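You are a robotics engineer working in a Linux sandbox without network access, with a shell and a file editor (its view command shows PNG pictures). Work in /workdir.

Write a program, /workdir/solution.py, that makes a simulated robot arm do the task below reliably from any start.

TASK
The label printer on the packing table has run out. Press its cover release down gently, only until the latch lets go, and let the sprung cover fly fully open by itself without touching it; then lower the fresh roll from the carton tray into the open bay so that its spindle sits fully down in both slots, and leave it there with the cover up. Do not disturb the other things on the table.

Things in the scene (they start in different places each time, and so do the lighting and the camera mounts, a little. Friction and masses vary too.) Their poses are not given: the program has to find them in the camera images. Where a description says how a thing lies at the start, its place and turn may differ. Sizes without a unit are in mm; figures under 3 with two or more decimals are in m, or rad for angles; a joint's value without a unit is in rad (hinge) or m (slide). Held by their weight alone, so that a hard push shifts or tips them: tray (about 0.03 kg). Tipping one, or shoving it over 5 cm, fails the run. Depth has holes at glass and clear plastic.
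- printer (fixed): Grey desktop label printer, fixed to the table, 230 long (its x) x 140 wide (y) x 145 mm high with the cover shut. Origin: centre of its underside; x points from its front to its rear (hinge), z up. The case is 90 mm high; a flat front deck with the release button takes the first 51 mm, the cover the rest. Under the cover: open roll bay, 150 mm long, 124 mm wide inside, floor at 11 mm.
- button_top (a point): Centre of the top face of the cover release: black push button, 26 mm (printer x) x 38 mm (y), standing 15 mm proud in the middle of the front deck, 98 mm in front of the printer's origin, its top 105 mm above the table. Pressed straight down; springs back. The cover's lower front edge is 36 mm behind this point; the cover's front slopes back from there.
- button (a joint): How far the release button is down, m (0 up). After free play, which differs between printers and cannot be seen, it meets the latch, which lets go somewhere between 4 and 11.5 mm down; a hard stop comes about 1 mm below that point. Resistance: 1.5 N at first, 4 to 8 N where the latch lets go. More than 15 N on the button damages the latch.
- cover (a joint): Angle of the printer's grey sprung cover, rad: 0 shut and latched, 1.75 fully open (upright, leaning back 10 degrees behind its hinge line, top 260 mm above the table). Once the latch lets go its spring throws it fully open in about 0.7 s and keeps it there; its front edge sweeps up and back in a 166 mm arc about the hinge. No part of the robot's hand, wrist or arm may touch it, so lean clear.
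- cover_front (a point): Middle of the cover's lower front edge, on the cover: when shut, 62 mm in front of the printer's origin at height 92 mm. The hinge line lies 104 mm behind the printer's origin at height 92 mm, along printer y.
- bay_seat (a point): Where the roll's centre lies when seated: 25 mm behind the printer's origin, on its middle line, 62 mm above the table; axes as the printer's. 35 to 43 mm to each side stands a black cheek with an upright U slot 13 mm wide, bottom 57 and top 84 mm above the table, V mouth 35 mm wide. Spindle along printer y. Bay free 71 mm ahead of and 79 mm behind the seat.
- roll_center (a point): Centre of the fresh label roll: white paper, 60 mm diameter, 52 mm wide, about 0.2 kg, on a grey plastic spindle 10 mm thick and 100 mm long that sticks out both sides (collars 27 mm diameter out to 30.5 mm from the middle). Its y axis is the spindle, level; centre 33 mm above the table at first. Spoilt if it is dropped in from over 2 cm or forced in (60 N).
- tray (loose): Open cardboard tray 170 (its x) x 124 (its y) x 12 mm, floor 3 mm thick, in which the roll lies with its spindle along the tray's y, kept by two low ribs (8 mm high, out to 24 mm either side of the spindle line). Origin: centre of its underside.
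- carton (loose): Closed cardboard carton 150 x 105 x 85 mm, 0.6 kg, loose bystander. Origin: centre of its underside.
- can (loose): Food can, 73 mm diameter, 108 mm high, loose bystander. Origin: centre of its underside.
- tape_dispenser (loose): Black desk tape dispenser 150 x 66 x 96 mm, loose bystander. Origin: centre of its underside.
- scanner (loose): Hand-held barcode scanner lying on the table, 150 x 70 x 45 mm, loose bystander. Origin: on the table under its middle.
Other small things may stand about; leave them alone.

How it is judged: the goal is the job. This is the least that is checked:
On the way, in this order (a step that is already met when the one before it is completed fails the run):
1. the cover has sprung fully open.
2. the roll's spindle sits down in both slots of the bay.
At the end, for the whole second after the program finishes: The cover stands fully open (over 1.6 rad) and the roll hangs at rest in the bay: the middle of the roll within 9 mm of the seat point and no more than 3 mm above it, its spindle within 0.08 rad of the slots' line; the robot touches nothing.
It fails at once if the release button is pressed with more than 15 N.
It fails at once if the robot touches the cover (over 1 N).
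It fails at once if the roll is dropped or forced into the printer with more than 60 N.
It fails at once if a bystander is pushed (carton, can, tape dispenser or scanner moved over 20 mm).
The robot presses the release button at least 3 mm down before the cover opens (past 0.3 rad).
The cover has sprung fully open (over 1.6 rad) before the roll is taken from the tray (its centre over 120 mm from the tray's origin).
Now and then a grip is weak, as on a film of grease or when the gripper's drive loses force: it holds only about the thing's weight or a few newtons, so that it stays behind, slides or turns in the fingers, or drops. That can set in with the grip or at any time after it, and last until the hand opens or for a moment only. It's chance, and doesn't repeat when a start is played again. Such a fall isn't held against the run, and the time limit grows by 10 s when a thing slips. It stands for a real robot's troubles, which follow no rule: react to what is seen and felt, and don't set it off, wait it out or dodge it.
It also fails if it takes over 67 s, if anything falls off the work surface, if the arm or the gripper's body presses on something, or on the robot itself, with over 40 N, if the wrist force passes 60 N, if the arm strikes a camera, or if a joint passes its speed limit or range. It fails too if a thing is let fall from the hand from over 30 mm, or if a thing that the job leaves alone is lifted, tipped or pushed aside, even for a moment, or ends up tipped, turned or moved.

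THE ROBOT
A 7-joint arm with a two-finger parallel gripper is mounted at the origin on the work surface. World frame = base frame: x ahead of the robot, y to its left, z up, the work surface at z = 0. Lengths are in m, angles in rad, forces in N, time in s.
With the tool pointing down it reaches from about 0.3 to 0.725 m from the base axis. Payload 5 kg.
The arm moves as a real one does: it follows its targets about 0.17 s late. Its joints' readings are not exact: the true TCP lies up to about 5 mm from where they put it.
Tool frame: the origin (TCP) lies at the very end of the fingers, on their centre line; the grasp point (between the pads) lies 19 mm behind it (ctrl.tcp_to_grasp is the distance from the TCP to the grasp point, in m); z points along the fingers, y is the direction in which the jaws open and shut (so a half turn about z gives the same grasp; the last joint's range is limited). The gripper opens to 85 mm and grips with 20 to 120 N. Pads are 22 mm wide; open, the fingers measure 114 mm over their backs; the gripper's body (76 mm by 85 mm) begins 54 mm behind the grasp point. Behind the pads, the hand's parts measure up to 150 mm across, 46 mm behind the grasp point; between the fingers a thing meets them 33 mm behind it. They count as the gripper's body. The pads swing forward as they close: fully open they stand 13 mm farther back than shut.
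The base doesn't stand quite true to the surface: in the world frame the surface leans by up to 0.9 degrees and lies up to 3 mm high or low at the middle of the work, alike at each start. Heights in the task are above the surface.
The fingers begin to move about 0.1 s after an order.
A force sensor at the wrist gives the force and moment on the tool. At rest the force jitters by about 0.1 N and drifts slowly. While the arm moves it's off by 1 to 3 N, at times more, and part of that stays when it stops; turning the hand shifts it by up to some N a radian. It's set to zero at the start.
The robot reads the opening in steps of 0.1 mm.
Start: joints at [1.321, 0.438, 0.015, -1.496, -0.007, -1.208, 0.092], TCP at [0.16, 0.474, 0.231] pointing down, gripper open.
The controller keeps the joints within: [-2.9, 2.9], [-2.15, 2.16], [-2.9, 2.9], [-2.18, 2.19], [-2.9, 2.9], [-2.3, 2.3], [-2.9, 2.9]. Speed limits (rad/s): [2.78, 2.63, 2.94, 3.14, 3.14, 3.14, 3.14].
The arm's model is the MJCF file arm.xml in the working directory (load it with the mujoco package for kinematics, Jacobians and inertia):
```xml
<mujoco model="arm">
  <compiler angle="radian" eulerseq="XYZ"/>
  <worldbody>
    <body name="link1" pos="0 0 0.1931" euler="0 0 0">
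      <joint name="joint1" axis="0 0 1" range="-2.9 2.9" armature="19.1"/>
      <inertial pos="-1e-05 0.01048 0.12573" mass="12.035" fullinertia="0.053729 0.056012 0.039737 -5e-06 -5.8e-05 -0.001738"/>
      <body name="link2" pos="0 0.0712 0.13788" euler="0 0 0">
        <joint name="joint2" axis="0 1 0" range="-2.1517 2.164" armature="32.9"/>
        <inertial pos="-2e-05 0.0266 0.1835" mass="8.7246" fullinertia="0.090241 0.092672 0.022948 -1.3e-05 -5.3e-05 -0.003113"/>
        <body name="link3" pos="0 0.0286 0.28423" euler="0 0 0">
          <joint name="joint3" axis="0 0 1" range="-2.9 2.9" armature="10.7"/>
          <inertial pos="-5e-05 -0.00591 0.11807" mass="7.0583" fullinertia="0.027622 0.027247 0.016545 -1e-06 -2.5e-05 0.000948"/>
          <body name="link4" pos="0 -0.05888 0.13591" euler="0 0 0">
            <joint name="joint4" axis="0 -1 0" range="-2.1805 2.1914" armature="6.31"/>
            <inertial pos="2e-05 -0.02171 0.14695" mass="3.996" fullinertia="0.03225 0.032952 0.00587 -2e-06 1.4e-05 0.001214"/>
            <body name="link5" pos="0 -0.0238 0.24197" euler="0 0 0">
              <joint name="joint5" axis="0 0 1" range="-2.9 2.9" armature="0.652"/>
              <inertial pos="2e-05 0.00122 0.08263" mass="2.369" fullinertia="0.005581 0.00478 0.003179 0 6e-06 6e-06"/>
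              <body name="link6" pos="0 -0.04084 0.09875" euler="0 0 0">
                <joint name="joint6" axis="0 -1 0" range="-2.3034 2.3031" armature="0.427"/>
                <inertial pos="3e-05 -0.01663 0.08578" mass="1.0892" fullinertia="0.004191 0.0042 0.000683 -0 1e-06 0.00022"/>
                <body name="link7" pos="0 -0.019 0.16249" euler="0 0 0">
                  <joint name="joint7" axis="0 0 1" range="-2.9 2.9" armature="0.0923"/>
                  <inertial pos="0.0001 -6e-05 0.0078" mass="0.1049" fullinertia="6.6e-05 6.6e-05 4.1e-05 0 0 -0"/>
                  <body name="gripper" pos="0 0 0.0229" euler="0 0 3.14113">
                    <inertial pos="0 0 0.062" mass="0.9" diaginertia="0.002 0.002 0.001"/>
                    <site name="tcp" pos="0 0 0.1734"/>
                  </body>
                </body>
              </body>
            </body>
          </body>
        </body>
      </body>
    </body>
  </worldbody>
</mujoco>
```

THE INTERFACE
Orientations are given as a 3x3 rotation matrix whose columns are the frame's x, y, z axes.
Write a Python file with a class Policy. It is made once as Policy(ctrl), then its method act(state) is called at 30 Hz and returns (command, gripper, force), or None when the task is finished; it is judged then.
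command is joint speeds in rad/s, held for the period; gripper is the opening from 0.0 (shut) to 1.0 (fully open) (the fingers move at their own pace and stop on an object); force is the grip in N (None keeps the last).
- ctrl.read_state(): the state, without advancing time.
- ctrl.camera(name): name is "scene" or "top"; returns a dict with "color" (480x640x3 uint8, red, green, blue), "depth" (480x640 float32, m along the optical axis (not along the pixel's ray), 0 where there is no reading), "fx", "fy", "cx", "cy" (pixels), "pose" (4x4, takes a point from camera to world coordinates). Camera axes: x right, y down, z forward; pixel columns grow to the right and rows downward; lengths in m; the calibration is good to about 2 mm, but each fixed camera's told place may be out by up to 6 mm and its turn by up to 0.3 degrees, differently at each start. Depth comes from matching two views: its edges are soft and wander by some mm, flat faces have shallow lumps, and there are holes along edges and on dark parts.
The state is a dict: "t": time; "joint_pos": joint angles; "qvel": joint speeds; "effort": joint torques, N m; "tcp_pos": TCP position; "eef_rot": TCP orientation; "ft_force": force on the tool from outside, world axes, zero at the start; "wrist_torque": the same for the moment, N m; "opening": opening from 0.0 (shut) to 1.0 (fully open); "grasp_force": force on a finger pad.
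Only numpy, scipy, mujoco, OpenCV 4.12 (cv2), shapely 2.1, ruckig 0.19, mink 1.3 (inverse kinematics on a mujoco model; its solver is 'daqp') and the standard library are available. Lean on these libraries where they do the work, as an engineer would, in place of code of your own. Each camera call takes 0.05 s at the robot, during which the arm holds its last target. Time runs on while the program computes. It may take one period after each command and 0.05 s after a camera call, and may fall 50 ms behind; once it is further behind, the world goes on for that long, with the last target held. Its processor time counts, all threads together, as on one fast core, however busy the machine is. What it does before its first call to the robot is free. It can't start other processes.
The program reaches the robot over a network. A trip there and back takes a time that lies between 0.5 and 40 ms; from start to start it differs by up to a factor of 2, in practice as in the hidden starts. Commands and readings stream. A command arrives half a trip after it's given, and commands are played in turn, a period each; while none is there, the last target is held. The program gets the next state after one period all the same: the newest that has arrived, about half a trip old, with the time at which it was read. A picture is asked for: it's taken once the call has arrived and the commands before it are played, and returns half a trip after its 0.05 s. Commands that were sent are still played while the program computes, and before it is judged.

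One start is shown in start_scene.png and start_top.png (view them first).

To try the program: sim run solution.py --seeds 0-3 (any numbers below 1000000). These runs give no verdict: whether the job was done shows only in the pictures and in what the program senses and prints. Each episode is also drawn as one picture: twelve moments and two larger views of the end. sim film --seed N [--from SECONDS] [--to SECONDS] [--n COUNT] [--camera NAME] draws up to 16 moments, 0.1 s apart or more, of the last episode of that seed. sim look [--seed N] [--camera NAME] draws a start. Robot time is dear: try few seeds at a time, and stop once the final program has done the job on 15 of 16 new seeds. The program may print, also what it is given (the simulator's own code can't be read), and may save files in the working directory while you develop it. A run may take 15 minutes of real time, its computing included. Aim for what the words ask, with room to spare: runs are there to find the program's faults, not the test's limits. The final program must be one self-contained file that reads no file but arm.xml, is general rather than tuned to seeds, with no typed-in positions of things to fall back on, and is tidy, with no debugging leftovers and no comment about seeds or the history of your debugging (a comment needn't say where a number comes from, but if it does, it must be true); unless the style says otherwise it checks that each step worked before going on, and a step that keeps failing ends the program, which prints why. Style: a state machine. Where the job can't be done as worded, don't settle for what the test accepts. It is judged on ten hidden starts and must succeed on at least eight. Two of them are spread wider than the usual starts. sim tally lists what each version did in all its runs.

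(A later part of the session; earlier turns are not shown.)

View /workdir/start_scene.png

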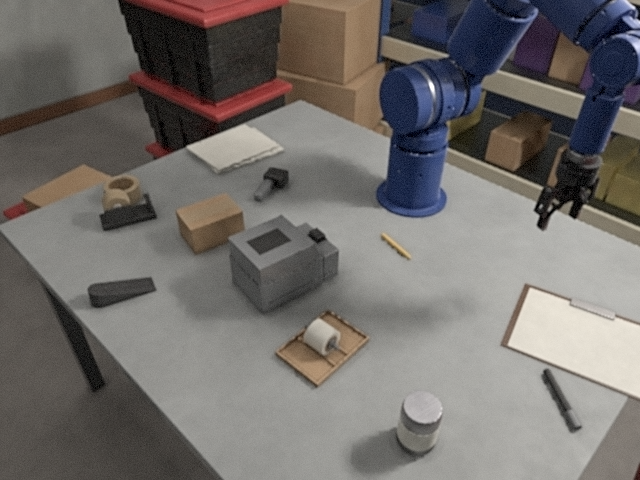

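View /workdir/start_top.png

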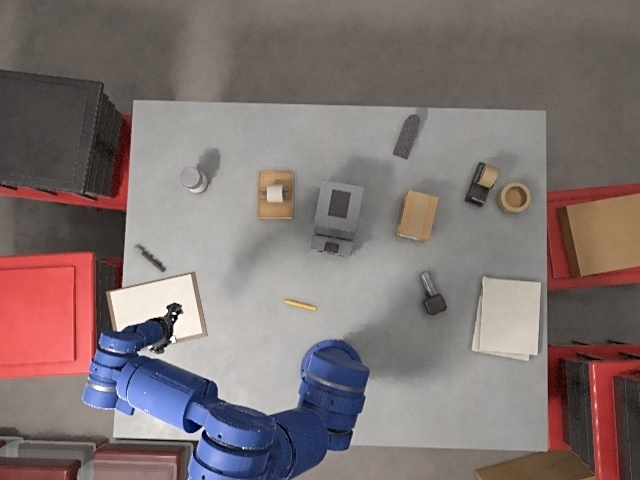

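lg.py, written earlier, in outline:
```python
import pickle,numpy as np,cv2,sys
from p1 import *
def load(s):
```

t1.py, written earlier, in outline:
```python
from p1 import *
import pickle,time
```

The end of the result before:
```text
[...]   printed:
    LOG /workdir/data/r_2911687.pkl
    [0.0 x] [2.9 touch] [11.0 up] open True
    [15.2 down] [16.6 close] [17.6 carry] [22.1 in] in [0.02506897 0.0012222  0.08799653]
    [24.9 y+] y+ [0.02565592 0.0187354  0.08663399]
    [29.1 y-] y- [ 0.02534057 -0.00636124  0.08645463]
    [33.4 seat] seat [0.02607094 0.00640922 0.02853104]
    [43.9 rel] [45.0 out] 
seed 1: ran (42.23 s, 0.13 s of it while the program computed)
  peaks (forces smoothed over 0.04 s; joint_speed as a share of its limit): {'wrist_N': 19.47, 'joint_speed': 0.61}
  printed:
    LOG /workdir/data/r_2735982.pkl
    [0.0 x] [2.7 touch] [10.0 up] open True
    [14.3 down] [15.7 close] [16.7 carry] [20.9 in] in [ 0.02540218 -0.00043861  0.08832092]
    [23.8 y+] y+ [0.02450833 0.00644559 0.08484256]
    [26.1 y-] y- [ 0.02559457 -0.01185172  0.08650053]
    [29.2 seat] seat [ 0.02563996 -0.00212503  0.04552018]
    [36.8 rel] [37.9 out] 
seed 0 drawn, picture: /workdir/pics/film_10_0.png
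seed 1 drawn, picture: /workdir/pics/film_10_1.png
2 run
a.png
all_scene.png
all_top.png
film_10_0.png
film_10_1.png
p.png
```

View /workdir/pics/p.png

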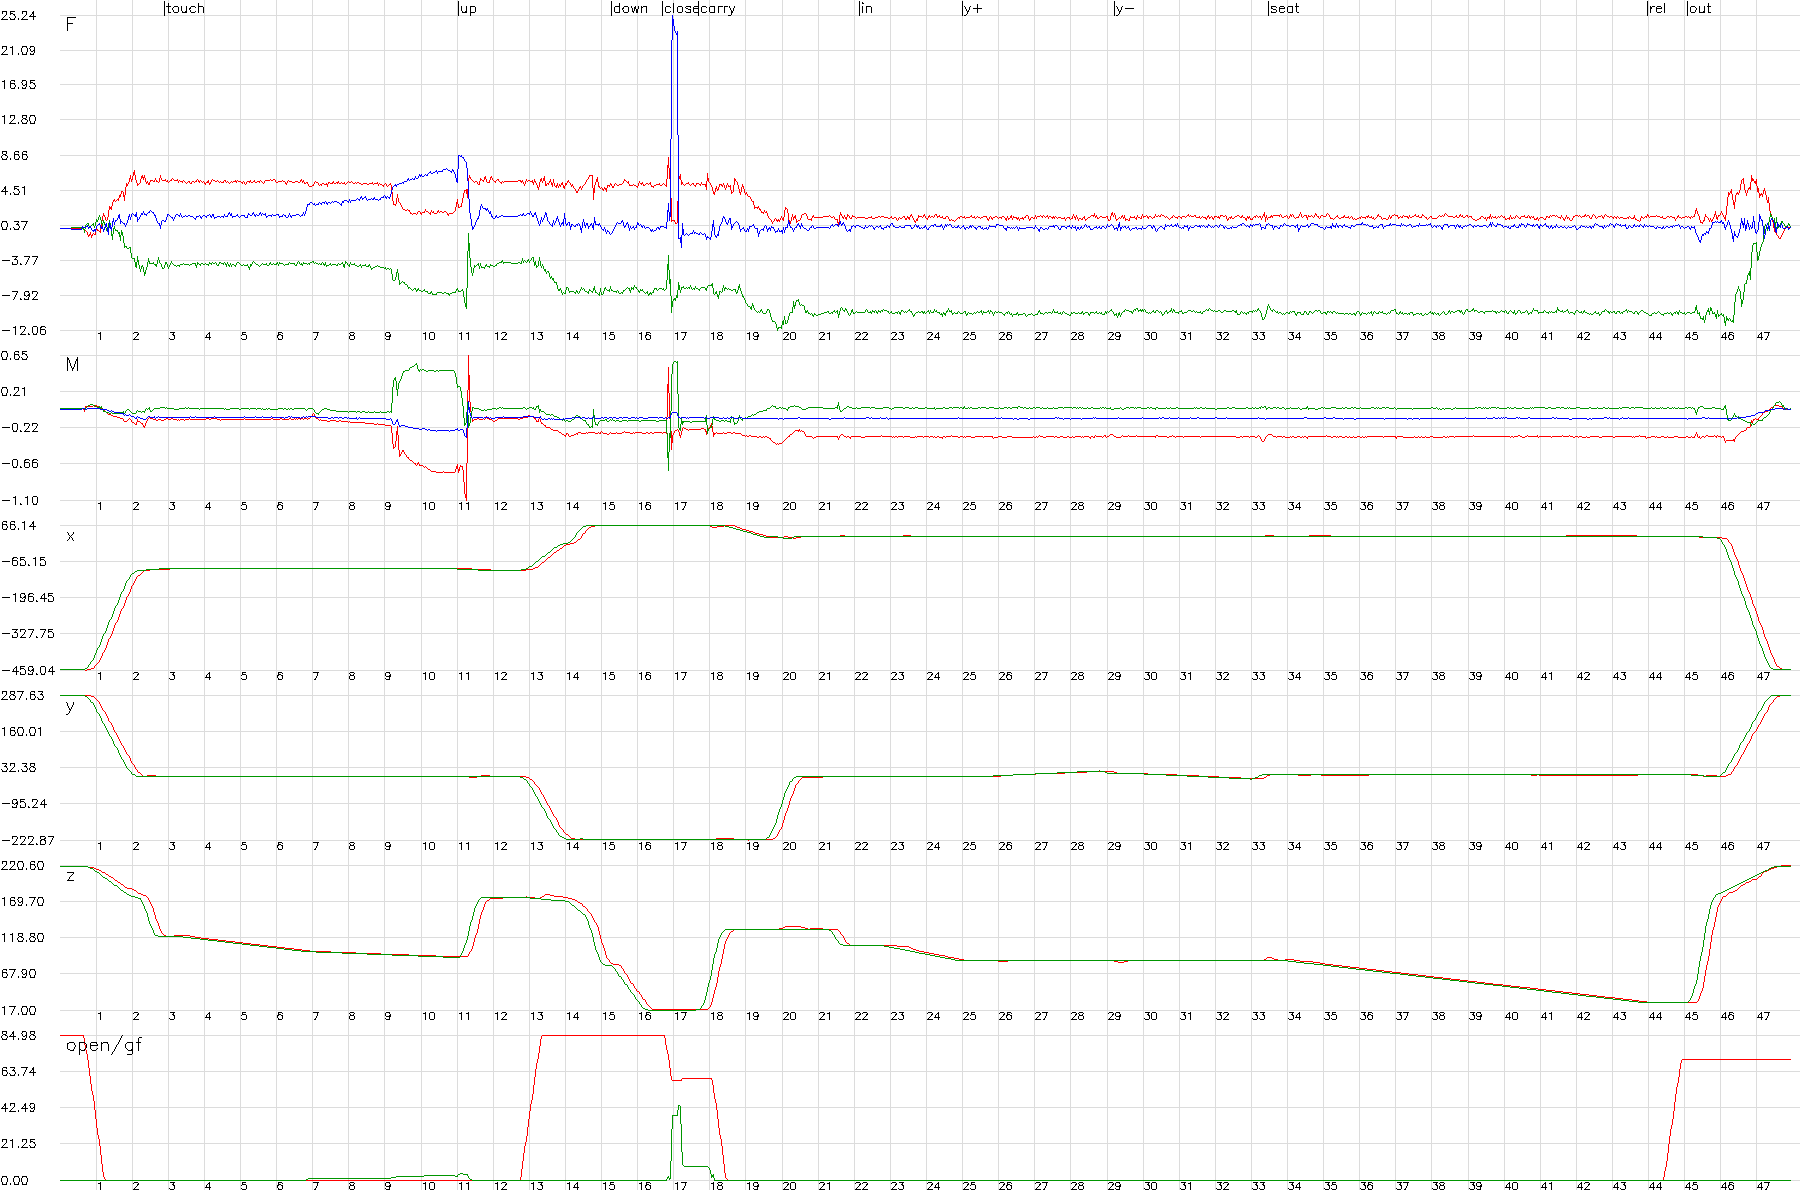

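```bash
cd /workdir; python3 lg.py 0 3 11.25; cp pics/p.png pics/p0.png;  python3 lg.py 1 3 10.25; cp pics/p.png pics/p1.png; python3 lg.py 1 21 38; sim film --seed 0 --from 6.5 --to 11.5 --n 6 --camera scene
```

View /workdir/pics/p0.png

View /workdir/pics/p1.png

View /workdir/pics/p.png

View /workdir/pics/film_10_1.png

```text
picture: /workdir/pics/part_0_0.png
```

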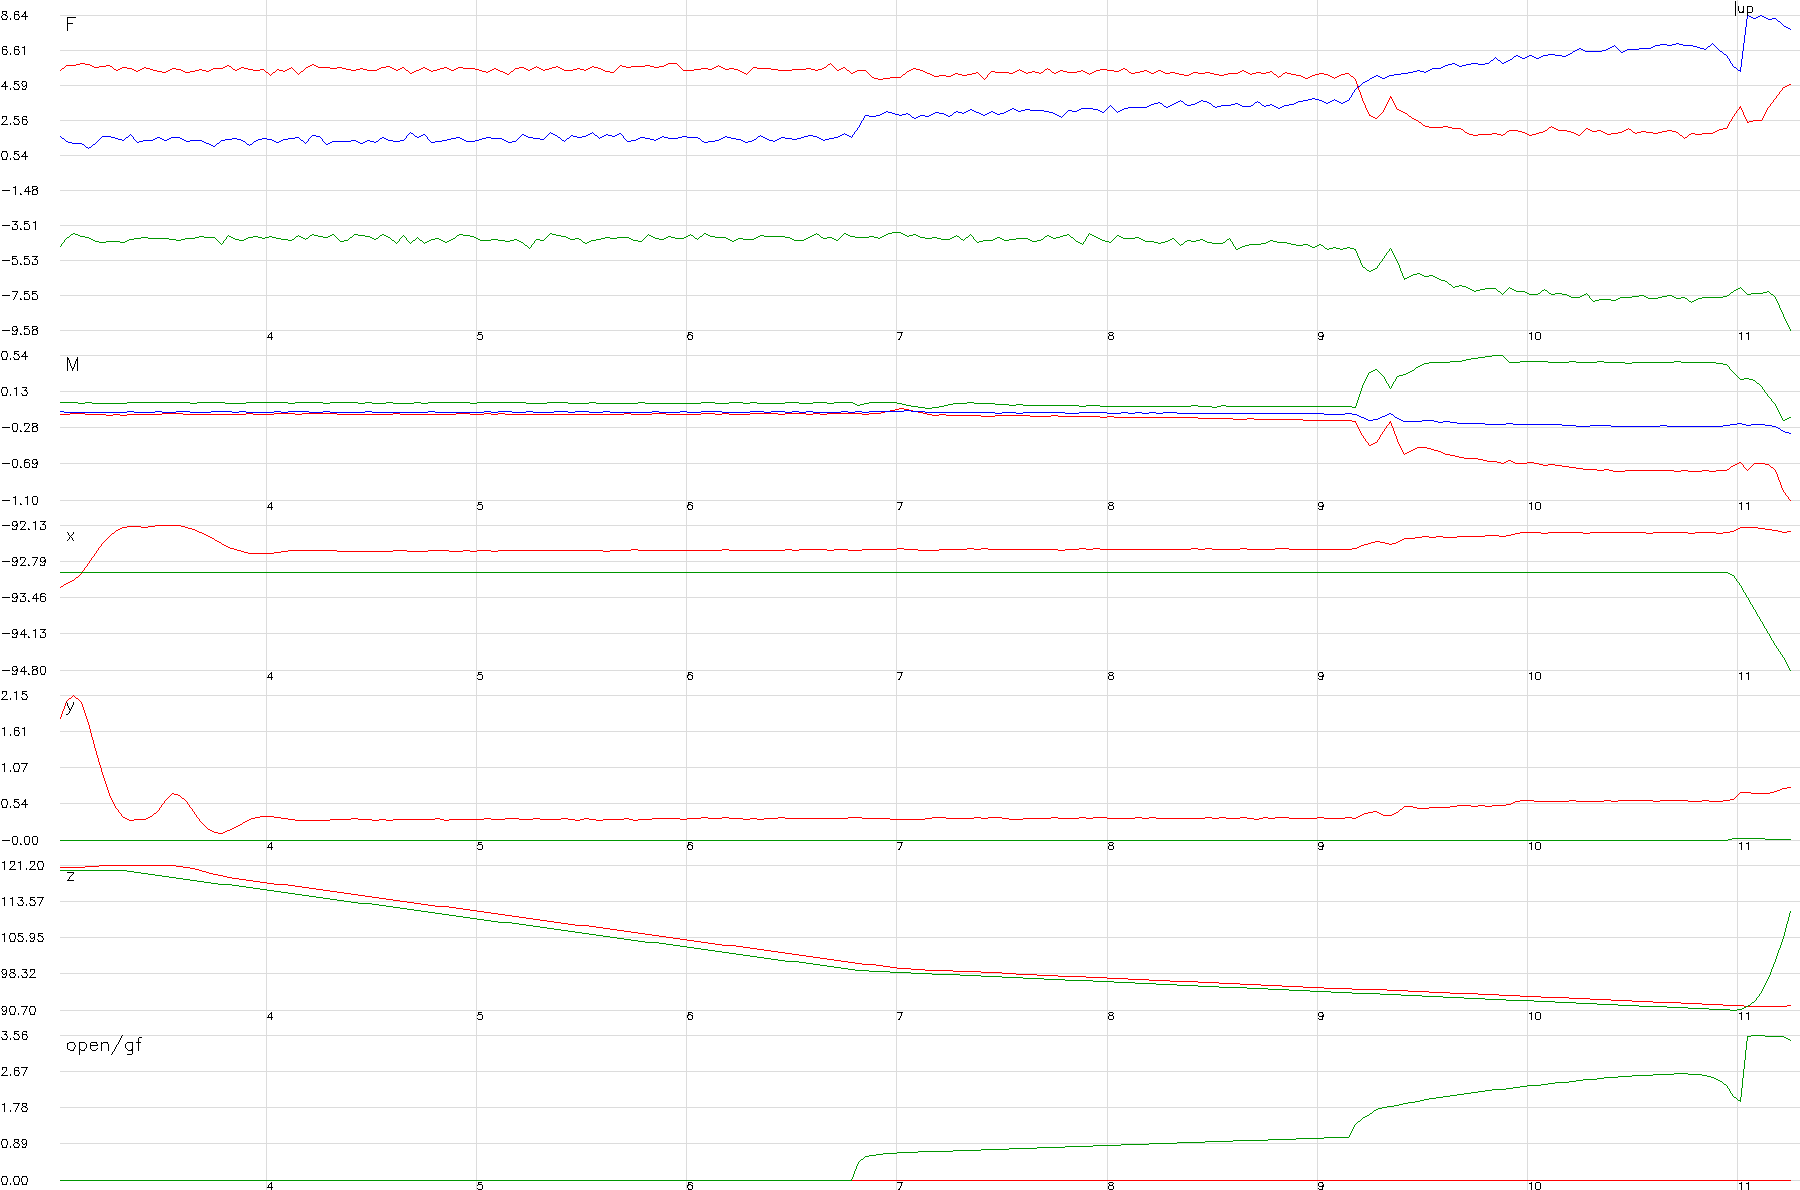

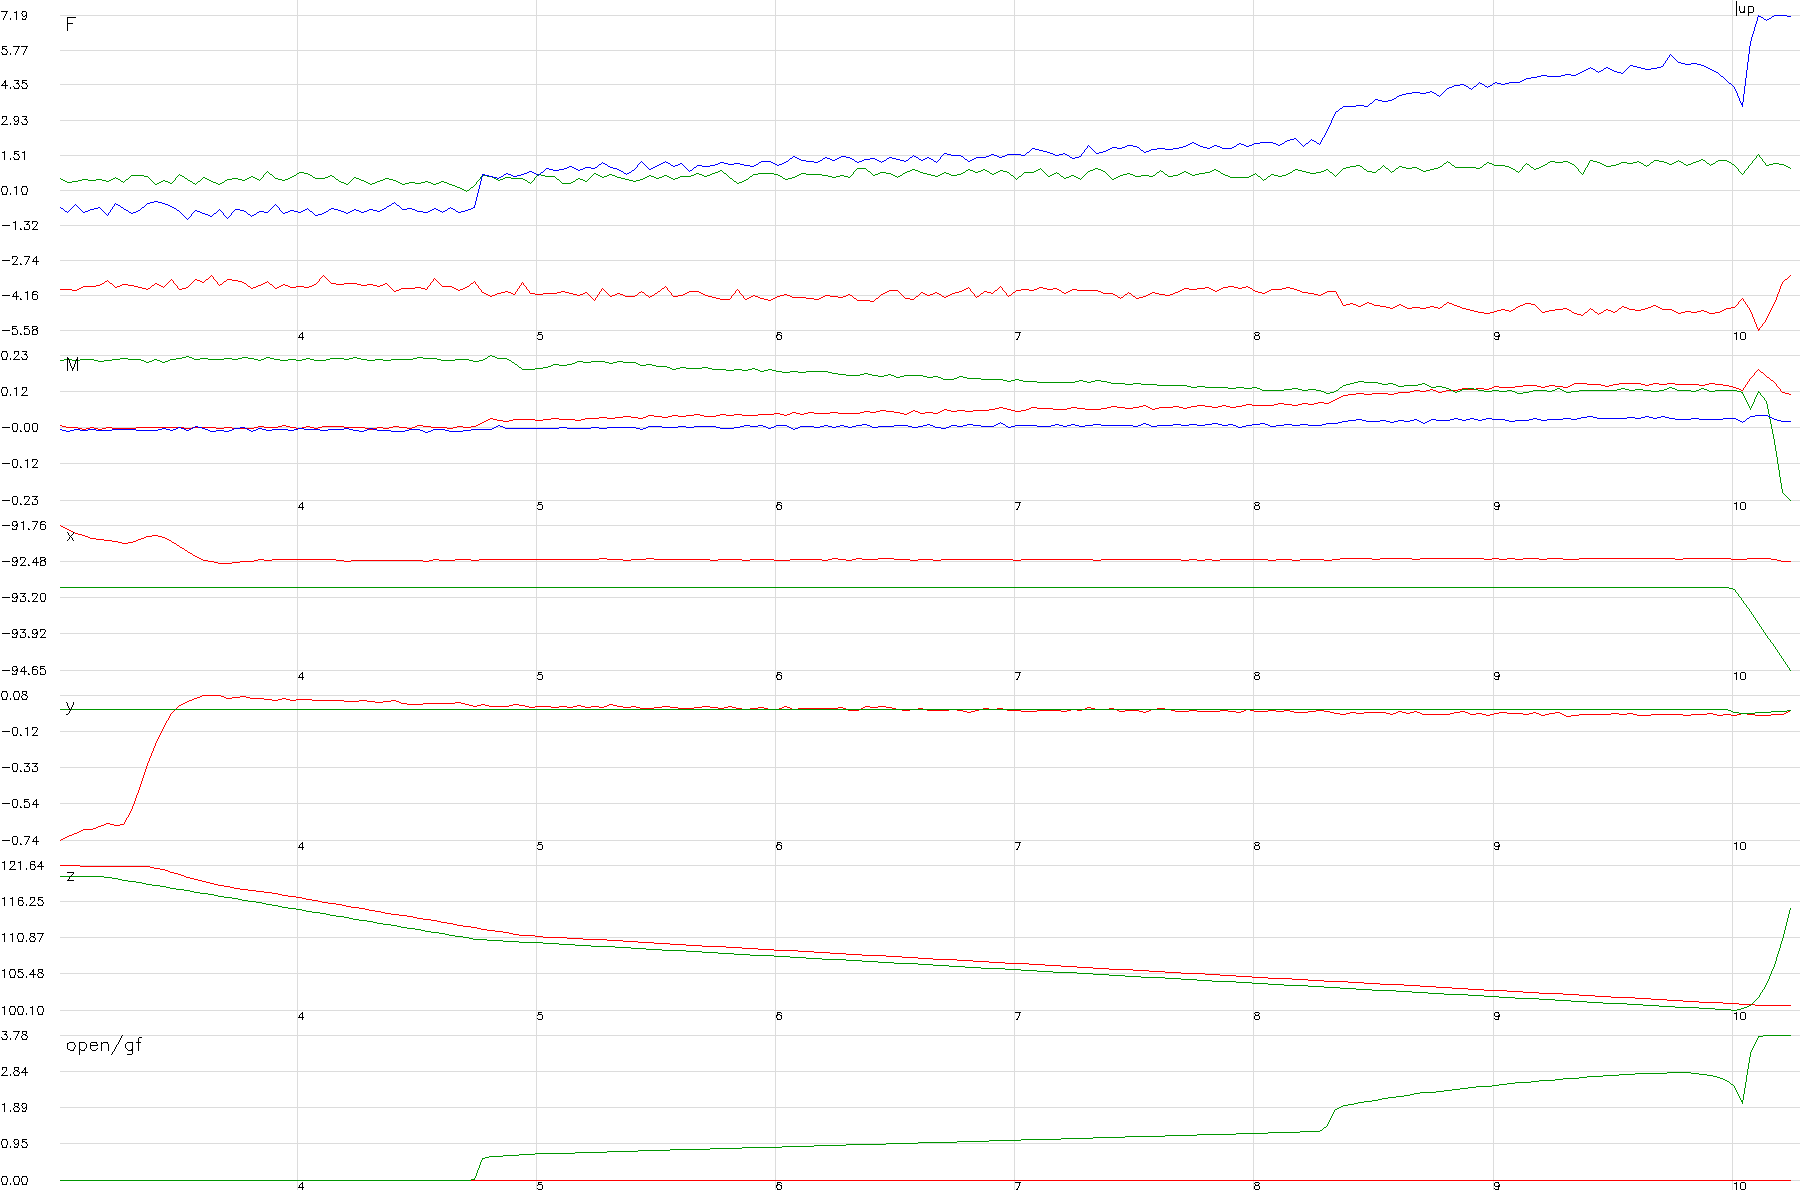

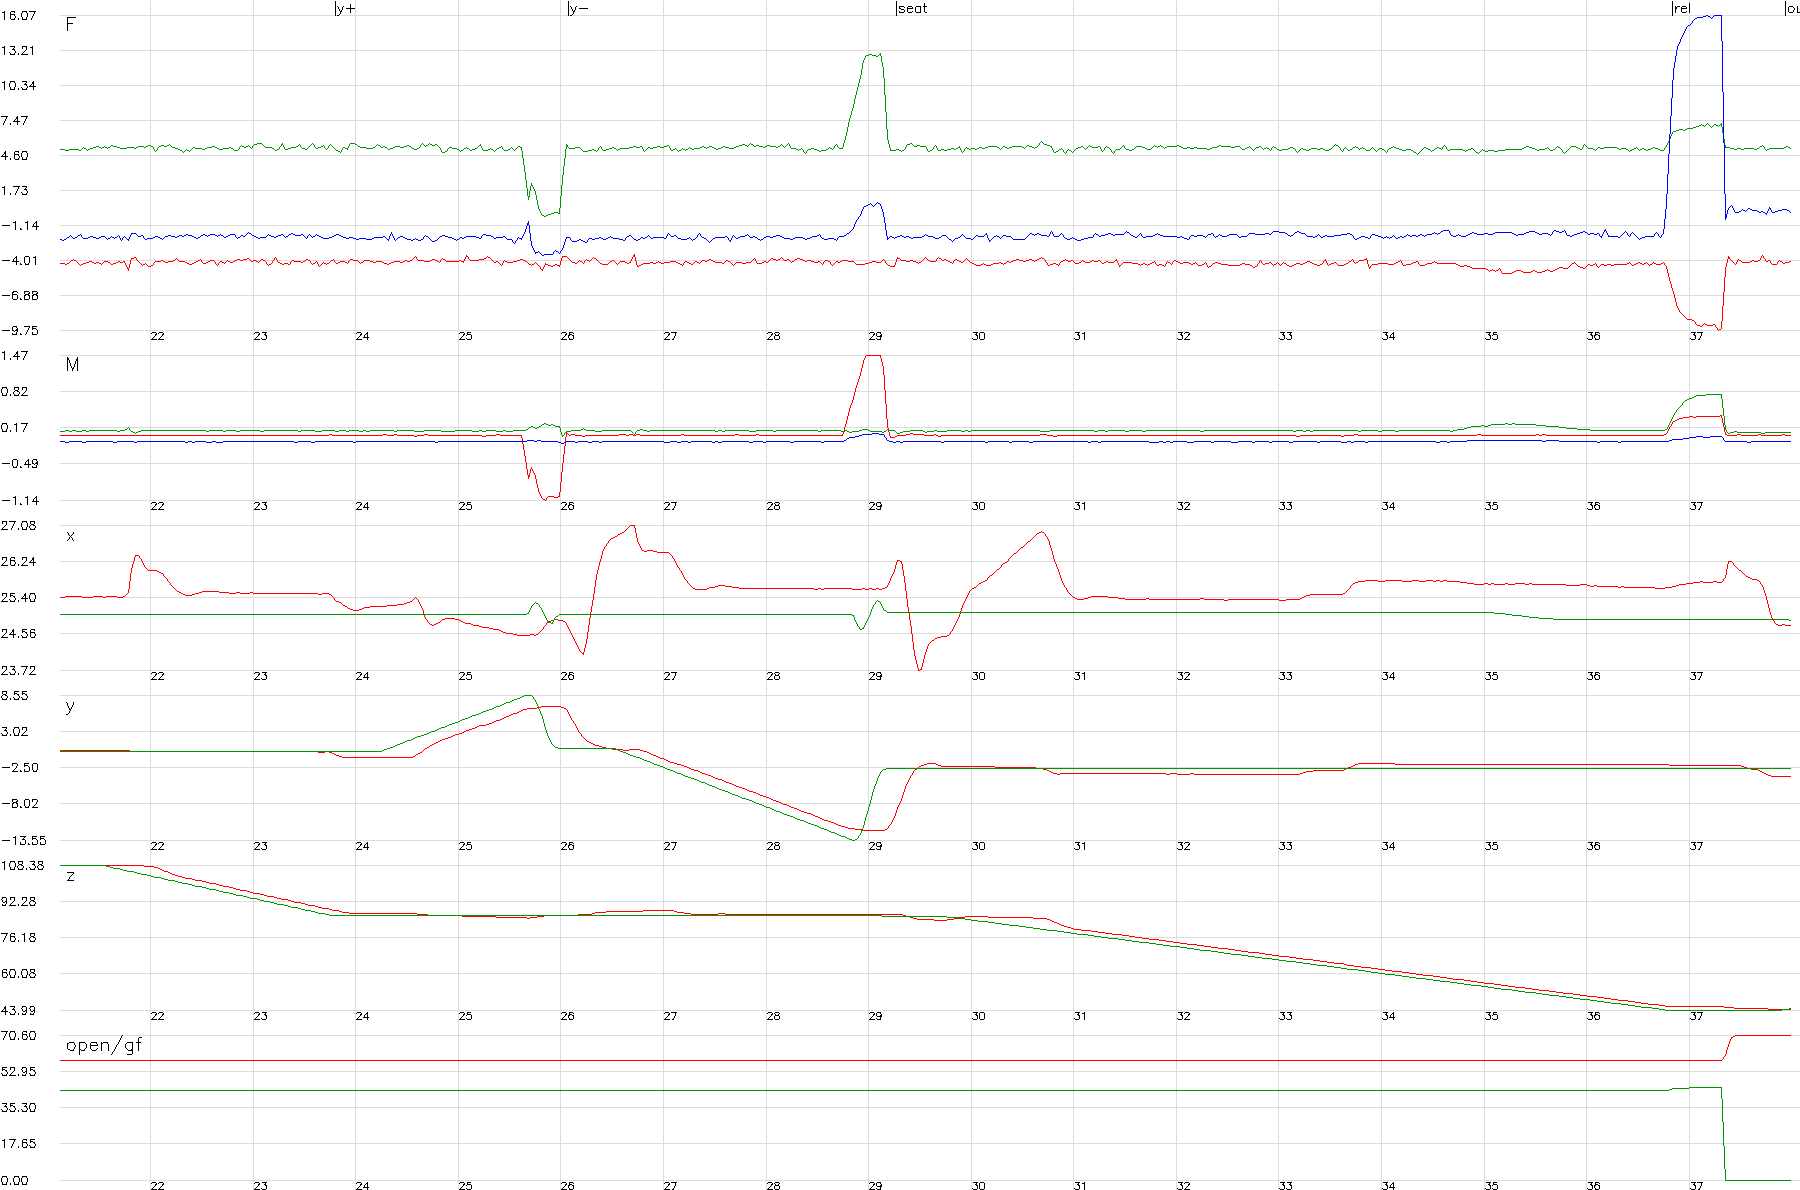

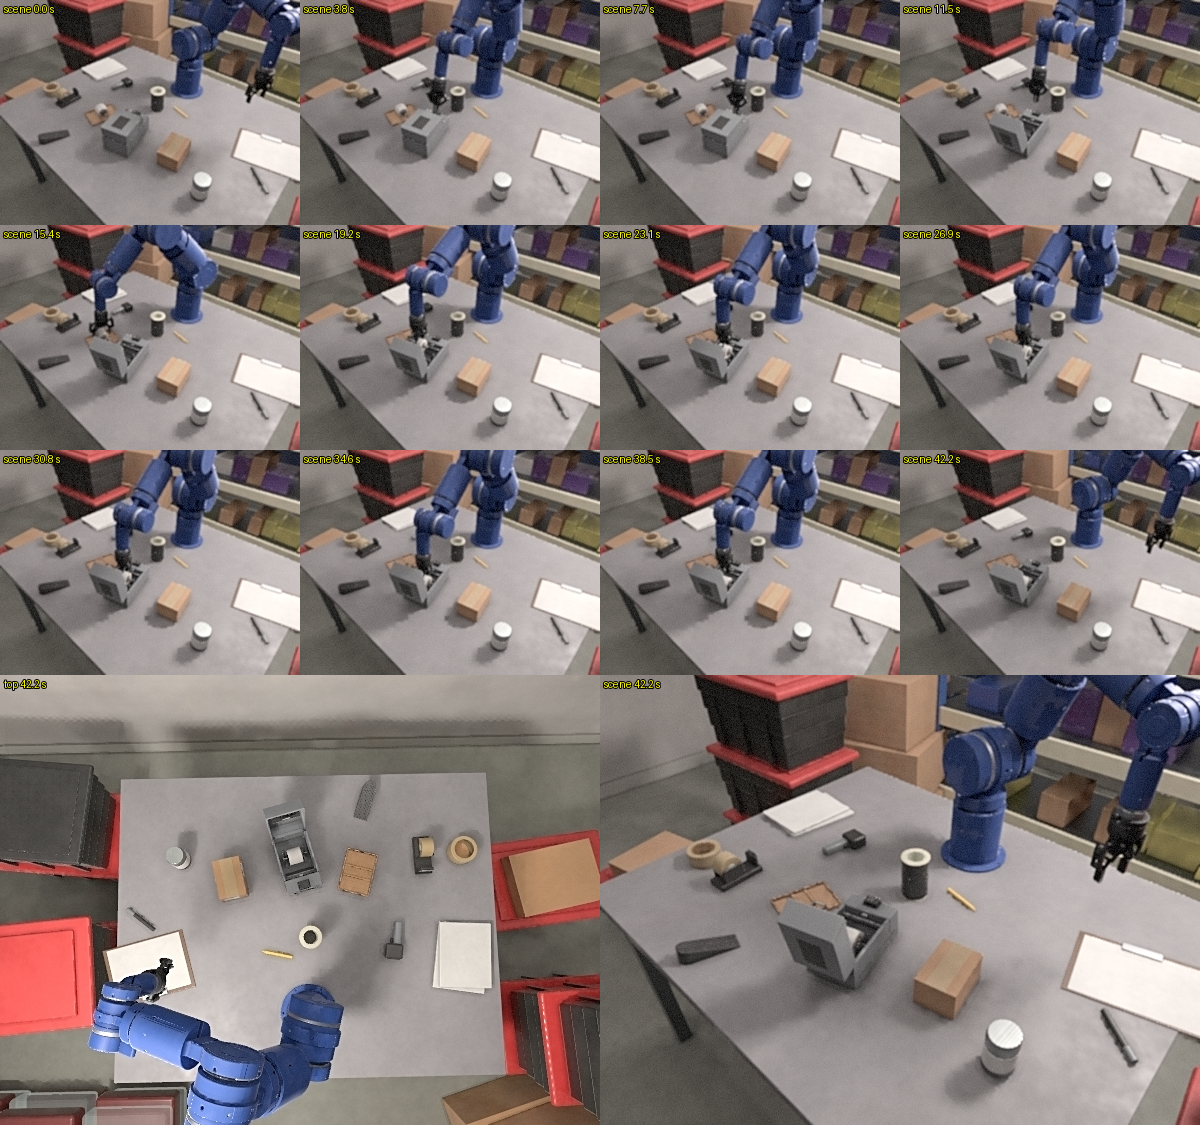

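```bash
cd /workdir; python3 lg.py 1 13.5 21; cat > t2.py <<'E'
from lg import *
from t1 import crop
ims=[]
for s in (1,0):
  S,C,P,cor=load(s)
  for k,fr in list(C.items())[2:]:
    if s==0 and k[1] not in('out','carry'):continue
    v=View(fr,cor[k[2]]);print(k);ims.append(crop(v,fr,[],P.to_table([.025,0,.12]),r=60,S=4))
cv2.imwrite('pics/a.png',np.vstack([np.hstack(ims[i:i+4]) for i in range(0,len(ims)-3,4)]))
E
python3 t2.py
```

View /workdir/pics/p.png

View /workdir/pics/a.png

```text
(11.31, 'up', 'top')
(11.31, 'up', 'scene')
(19.74, 'carry', 'top')
(19.74, 'carry', 'scene')
(20.91, 'carry', 'scene')
(40.58, 'out', 'top')
(40.58, 'out', 'scene')
(20.94, 'carry', 'top')
(20.94, 'carry', 'scene')
(22.09, 'carry', 'scene')
(47.92, 'out', 'top')
(47.92, 'out', 'scene')
```

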